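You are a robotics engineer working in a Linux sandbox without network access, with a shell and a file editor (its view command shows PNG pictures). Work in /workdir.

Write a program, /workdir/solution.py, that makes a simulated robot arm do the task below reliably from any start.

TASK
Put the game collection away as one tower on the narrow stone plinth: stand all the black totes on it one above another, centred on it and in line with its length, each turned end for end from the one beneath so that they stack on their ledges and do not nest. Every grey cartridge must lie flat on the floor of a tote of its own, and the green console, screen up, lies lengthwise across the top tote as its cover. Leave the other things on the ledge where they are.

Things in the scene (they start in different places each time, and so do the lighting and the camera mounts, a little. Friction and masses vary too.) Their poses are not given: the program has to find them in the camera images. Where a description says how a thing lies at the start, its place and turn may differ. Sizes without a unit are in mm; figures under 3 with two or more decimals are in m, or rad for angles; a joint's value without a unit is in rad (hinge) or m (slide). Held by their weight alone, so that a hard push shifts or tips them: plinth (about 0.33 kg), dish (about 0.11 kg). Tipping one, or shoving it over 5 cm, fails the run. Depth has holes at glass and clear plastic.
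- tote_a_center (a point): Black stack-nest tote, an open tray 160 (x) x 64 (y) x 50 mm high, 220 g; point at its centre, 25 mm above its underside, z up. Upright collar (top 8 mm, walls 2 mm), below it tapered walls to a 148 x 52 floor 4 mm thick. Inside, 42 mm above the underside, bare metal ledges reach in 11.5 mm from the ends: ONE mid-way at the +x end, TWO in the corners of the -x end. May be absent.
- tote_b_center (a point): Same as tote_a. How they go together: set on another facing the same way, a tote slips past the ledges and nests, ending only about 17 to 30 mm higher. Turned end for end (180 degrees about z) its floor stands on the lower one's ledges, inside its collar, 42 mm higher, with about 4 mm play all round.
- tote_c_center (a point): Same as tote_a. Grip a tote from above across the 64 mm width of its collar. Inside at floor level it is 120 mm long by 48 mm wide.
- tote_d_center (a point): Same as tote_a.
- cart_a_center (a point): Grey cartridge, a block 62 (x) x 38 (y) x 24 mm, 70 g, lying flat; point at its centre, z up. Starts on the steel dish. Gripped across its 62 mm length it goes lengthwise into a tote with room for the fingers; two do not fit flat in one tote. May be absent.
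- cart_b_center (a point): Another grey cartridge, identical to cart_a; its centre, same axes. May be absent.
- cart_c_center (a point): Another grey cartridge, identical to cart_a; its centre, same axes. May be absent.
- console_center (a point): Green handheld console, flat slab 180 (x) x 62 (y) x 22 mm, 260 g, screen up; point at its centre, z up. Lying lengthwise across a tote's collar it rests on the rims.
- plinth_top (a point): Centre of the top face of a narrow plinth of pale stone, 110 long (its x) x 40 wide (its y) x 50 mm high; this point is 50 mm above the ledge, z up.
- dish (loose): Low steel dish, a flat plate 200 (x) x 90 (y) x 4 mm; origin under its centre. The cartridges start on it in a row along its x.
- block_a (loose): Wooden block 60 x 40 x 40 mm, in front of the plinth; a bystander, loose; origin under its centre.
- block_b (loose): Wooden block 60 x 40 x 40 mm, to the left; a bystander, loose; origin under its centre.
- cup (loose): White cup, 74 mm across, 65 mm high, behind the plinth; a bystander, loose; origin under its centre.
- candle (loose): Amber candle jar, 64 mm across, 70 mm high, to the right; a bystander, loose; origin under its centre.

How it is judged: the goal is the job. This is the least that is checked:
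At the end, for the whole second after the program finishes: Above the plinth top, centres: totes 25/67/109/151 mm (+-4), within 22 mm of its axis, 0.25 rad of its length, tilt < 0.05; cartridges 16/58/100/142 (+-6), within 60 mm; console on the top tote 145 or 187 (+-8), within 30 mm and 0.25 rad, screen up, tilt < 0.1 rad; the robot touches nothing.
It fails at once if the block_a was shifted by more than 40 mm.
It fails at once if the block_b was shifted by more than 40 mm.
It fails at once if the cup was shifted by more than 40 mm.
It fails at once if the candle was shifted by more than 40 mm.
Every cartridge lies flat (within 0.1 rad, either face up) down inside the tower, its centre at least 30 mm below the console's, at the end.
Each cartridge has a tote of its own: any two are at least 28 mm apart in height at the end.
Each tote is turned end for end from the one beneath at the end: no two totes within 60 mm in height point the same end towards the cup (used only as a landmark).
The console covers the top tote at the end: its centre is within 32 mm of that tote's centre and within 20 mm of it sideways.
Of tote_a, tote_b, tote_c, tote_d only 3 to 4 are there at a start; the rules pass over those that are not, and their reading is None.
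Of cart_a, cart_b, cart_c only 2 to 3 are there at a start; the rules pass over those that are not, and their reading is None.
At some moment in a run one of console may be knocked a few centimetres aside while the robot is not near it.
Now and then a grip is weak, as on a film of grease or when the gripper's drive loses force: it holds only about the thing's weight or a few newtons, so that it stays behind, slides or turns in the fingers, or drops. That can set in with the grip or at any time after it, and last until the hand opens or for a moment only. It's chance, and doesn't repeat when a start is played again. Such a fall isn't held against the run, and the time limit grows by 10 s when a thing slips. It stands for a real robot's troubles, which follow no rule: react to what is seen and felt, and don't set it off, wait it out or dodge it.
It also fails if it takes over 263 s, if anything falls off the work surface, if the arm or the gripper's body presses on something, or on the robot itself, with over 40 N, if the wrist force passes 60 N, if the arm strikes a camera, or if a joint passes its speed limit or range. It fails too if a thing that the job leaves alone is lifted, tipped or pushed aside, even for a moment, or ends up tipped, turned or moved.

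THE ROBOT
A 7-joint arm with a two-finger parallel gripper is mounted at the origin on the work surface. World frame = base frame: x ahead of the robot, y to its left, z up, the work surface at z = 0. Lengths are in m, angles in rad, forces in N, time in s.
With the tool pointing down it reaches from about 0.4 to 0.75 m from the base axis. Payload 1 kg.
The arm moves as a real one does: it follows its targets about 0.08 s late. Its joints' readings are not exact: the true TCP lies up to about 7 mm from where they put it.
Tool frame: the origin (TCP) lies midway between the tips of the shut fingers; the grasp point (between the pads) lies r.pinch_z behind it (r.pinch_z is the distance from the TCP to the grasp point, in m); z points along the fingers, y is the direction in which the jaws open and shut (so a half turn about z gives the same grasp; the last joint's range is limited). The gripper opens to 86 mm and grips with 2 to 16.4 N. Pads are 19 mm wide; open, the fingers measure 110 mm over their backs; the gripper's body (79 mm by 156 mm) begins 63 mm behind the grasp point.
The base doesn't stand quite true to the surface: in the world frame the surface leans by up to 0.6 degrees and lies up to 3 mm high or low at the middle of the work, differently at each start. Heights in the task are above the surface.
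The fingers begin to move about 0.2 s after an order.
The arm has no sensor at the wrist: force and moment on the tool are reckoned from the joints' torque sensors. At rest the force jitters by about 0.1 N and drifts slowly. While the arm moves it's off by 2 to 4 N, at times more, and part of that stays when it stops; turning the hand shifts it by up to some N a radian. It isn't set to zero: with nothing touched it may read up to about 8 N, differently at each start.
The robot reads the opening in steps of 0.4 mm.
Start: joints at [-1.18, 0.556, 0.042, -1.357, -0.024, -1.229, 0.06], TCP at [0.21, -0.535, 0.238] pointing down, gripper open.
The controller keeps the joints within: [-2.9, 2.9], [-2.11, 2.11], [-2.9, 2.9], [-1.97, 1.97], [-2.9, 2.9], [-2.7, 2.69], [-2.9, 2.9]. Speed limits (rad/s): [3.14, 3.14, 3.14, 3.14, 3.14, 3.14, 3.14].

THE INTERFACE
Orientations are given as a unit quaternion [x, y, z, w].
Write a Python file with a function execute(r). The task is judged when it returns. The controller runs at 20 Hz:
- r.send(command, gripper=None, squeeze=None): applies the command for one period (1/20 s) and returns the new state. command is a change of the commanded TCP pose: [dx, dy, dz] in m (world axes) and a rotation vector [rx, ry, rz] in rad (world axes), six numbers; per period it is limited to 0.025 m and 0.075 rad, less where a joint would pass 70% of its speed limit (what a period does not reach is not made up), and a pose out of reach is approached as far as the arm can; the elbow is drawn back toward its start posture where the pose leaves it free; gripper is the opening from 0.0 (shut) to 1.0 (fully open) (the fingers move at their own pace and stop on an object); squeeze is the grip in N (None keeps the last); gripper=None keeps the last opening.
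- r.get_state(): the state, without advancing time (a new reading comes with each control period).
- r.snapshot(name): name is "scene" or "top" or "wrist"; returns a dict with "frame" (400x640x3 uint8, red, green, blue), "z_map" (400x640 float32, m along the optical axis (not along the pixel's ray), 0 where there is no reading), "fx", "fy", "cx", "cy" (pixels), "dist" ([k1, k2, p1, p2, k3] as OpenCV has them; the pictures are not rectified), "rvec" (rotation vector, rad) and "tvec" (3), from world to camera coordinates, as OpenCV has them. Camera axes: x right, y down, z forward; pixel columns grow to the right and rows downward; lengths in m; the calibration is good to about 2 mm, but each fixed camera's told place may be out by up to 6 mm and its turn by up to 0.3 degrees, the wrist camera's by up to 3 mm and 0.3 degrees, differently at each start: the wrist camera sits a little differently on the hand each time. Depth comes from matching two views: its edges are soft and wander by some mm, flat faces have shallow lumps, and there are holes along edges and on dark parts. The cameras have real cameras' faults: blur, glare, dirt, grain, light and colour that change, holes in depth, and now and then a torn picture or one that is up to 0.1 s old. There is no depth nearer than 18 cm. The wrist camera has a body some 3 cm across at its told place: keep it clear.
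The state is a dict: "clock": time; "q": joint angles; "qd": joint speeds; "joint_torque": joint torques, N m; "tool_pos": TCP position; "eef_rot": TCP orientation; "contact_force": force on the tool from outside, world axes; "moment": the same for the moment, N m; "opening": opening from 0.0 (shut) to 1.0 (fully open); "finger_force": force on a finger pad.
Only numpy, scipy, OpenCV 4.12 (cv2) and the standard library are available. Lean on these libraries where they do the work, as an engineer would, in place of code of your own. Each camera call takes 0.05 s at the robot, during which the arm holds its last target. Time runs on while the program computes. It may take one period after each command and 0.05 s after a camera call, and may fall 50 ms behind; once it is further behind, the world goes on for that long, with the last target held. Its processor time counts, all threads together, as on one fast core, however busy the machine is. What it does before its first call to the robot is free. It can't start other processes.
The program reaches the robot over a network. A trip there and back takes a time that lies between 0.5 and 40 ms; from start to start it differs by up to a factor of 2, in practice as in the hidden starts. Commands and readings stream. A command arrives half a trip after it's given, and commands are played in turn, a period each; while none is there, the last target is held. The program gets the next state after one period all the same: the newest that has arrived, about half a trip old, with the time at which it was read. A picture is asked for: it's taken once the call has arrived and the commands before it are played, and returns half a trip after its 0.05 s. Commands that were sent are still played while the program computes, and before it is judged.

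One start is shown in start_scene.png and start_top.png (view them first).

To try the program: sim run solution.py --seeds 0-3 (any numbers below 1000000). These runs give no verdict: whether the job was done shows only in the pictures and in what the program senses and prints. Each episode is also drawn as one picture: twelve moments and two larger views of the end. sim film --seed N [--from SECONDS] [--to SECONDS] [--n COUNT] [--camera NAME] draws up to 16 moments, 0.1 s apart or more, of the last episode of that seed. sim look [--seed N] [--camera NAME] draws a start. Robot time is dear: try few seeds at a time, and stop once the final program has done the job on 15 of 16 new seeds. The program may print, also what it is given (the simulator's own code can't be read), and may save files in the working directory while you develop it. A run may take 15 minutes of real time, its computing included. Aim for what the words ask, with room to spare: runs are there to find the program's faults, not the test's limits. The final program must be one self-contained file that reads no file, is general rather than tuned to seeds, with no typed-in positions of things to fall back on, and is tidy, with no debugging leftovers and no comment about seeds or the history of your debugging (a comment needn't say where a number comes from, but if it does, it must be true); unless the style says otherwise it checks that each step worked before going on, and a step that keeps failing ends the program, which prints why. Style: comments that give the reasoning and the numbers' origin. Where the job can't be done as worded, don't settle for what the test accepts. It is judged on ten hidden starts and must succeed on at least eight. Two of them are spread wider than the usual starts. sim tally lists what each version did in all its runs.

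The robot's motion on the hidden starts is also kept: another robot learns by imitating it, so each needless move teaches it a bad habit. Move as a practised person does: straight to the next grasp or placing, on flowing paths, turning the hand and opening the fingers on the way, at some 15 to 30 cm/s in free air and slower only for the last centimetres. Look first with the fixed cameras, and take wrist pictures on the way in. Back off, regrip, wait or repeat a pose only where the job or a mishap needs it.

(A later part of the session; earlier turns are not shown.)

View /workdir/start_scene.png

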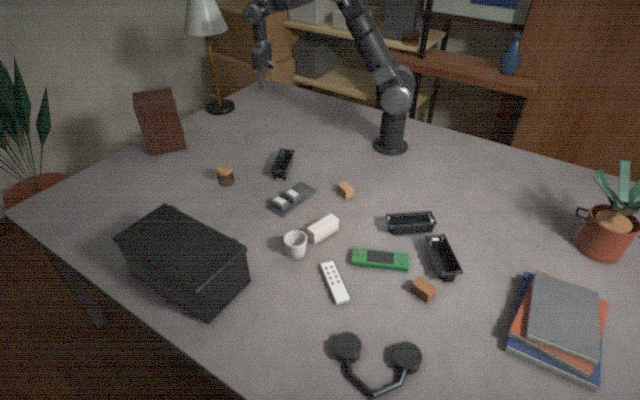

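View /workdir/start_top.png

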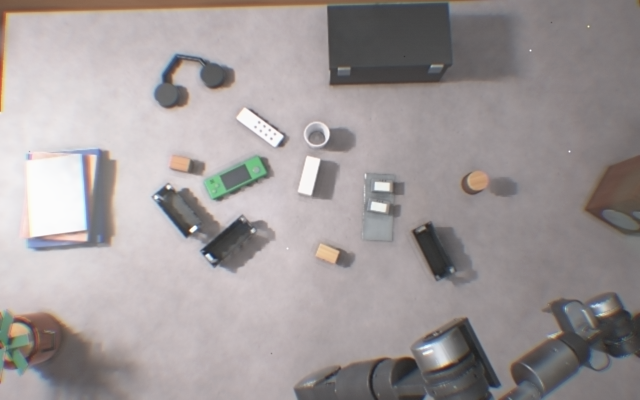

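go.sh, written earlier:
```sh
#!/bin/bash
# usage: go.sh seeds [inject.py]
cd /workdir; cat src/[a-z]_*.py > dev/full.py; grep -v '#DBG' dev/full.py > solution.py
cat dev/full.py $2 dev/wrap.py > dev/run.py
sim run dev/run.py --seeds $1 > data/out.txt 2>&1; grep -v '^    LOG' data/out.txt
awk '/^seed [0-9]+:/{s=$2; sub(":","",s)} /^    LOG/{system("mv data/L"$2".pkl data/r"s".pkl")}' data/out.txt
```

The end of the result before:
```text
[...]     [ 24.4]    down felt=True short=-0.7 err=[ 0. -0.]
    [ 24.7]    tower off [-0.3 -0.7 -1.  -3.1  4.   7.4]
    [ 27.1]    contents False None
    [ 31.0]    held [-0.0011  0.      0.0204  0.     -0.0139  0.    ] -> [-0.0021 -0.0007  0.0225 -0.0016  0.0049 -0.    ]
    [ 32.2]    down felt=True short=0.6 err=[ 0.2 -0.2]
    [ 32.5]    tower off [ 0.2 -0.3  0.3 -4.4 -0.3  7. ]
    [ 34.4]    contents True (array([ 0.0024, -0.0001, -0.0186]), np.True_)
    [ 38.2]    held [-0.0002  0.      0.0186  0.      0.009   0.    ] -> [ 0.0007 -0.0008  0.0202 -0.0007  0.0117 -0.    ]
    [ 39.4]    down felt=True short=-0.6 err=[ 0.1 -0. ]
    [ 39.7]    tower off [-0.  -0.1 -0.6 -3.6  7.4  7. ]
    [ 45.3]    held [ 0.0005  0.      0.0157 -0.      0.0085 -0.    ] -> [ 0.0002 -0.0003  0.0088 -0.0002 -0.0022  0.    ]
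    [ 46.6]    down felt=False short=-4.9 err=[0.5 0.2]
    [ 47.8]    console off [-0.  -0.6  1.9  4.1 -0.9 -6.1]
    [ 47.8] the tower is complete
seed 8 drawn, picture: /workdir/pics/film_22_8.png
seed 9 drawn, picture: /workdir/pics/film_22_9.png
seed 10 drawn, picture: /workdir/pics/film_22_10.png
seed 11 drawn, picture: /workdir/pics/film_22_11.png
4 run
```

```bash
cd /workdir; python3 - <<'E'
s=open('dev/wrap.py').read()
s=s.replace("    _pr('LOG',nm);","""    _LOG['shots']=[(n,t,dict(d,frame=cv2.imencode('.jpg',d['frame'],[1,97])[1],z_map=cv2.imencode('.png',np.round(np.clip(d['z_map'],0,3)*(20000 if n=='wrist' else 2000)).astype(np.uint16))[1])) for n,t,d in _LOG['shots']]
    _pr('LOG',nm);""")
open('dev/wrap.py','w').write(s)
open('dev/load.py','w').write('''import pickle,cv2,numpy as np
def load(seed):
    L=pickle.load(open(f'/workdir/data/r{seed}.pkl','rb'))
    for n,t,d in L['shots']:
        if d['frame'].ndim<3:
            d['frame']=cv2.imdecode(d['frame'],1); d['z_map']=(cv2.imdecode(d['z_map'],-1)/(20000 if n=='wrist' else 2000)).astype(np.float32)
    return L
''')
s=open('dev/show.py').read().replace("L=pickle.load(open(f'data/r{sys.argv[1]}.pkl','rb'))","from load import load\nL=load(sys.argv[1])")
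open('dev/show.py','w').write(s)
E
python3 dev/show.py 10; sim film --seed 9 --from 44 --to 54 --n 12 --camera wrist; ls -la data/*.pkl | tail -8
```

View /workdir/pics/film_22_9.png

View /workdir/data/v.png

```text
picture: /workdir/pics/part_0_9.png
-rw-r--r-- 1 agent agent 14339524 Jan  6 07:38 data/p8.pkl
-rw-r--r-- 1 agent agent 14339524 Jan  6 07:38 data/p9.pkl
-rw-r--r-- 1 agent agent 54762392 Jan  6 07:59 data/r10.pkl
-rw-r--r-- 1 agent agent 47246512 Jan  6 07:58 data/r11.pkl
-rw-r--r-- 1 agent agent 36341458 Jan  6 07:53 data/r13.pkl
-rw-r--r-- 1 agent agent 56387238 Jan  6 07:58 data/r8.pkl
-rw-r--r-- 1 agent agent 67108864 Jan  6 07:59 data/r9.pkl
-rw-r--r-- 1 agent agent 39852687 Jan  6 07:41 data/w13.pkl
```

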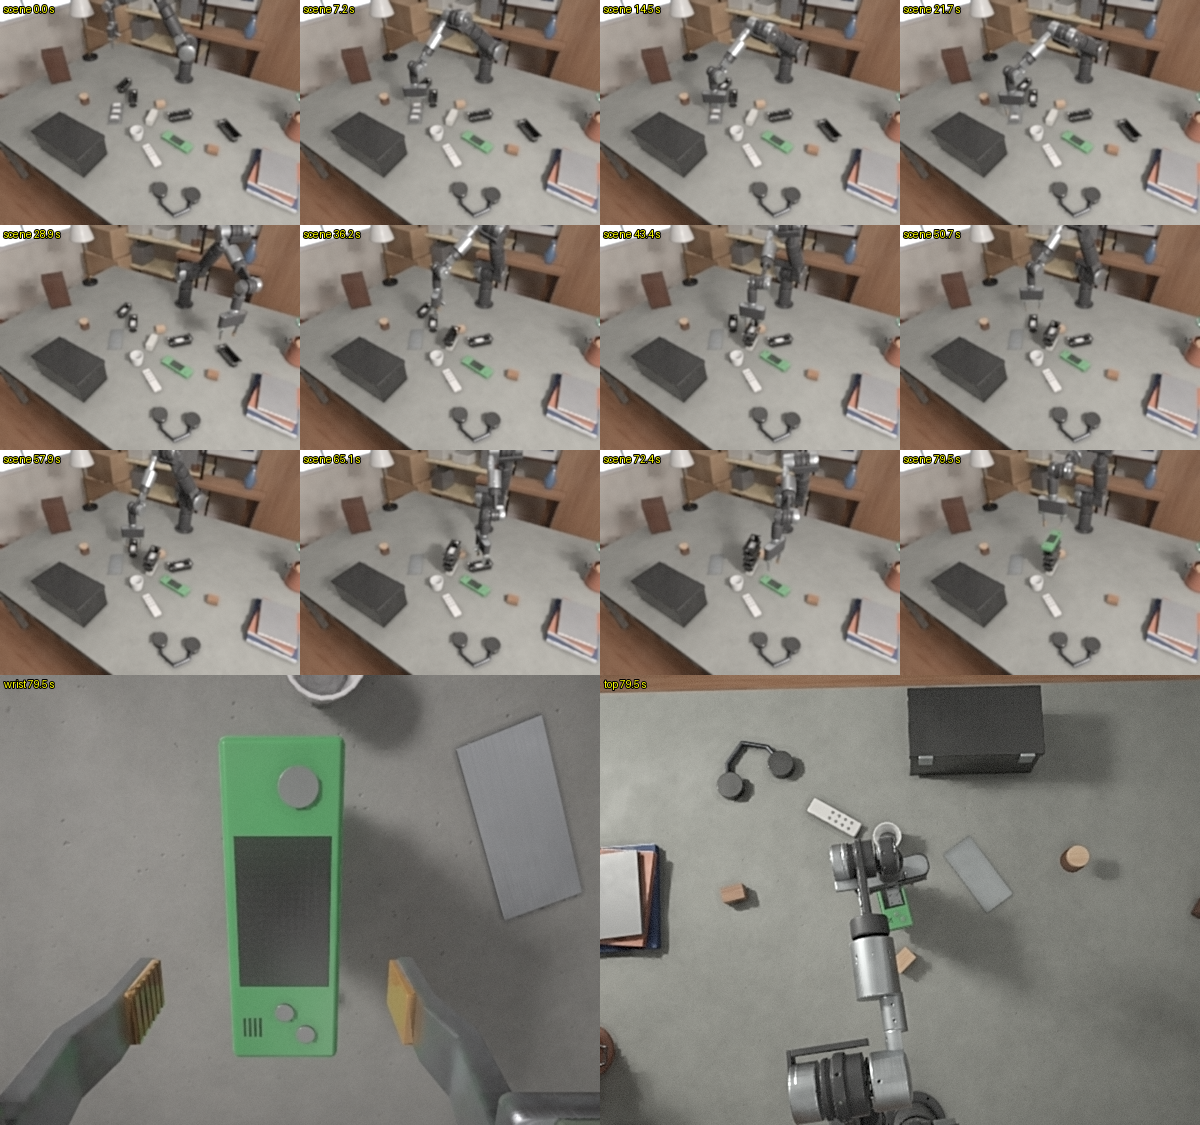

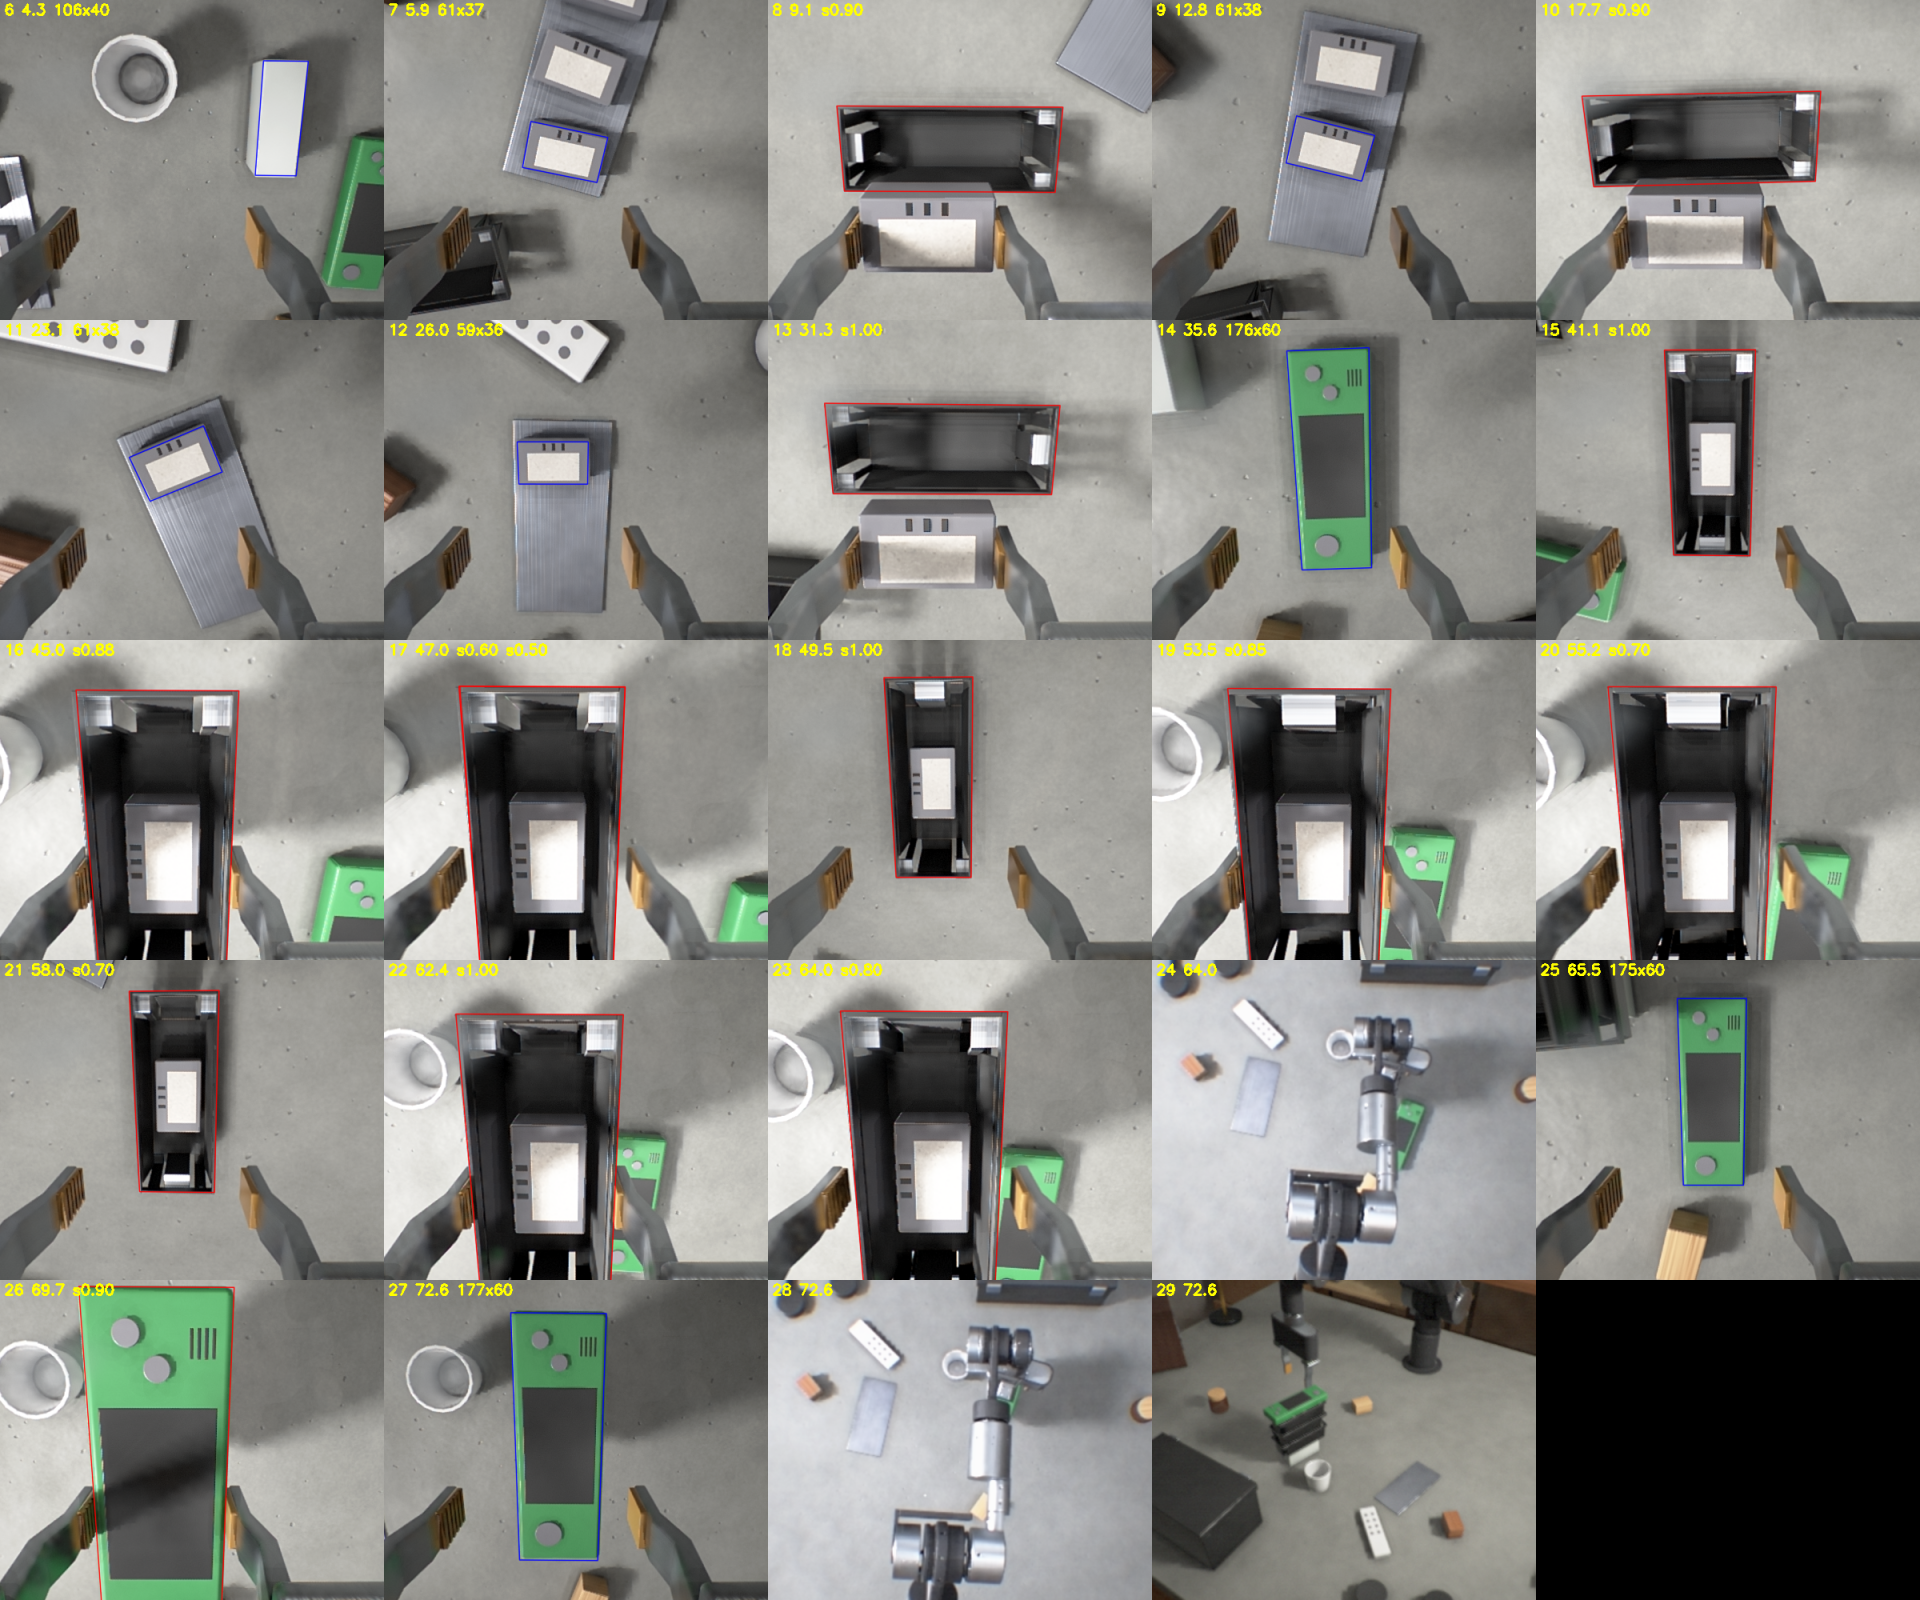

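View /workdir/pics/part_0_9.png

```bash
cd /workdir; rm data/r9.pkl; dev/go.sh 9 | grep -v -e down -e held; python3 dev/show.py 9 27 70
```

View /workdir/data/v.png

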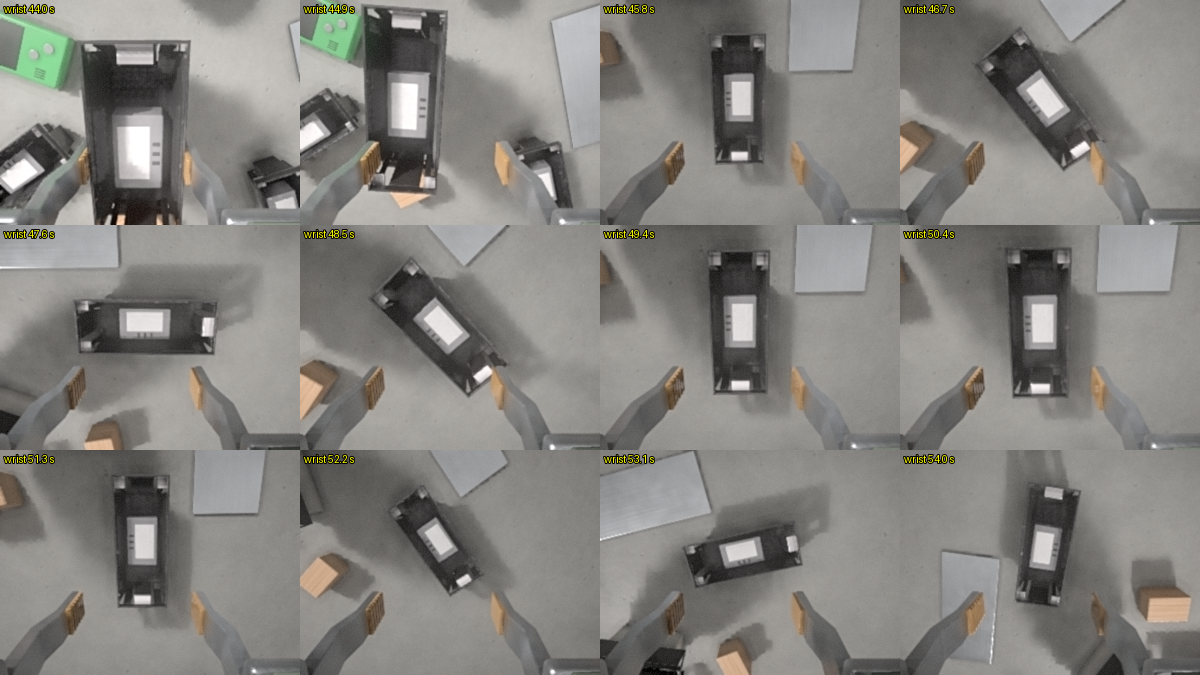

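```text
seed 9: ran (70.17 s, 0.83 s of it while the program computed)
  peaks (forces smoothed over 0.04 s; joint_speed as a share of its limit): {'wrist_N': 12.77, 'joint_speed': 0.48}
  printed:
    [  0.0] found 4 totes and 3 cartridges
    [ 29.1]    contents False None
    [ 34.7]    tower off [-0.1 -0.2  0.6  1.4  7.  -7.7]
    [ 37.8]    contents True (array([-0.0003,  0.0005, -0.0223]), np.True_)
    [ 44.2]    tower off [-1.5  0.3  0.5 -0.1  8.1 -8.4]
    [ 45.9]    contents True (array([-0.0038, -0.0002, -0.0188]), np.True_)
    [ 51.1]    tower off [-0.5  0.9 -0.4  0.7  3.5 -8.3]
    [ 53.5]    contents True (array([ 0.0012, -0.0003, -0.0223]), np.True_)
    [ 59.8]    tower off [ 0.2 -0.2 -0.8 -2.2  1.4 -7.8]
    [ 59.8]    console moved [-0.037 -0.039]
    [ 68.6]    console off [ -0.4   0.7   0.   -5.8   0.3 -13.6]
    [ 68.6] the tower is complete
seed 9 drawn, picture: /workdir/pics/film_23_9.png
1 run
```

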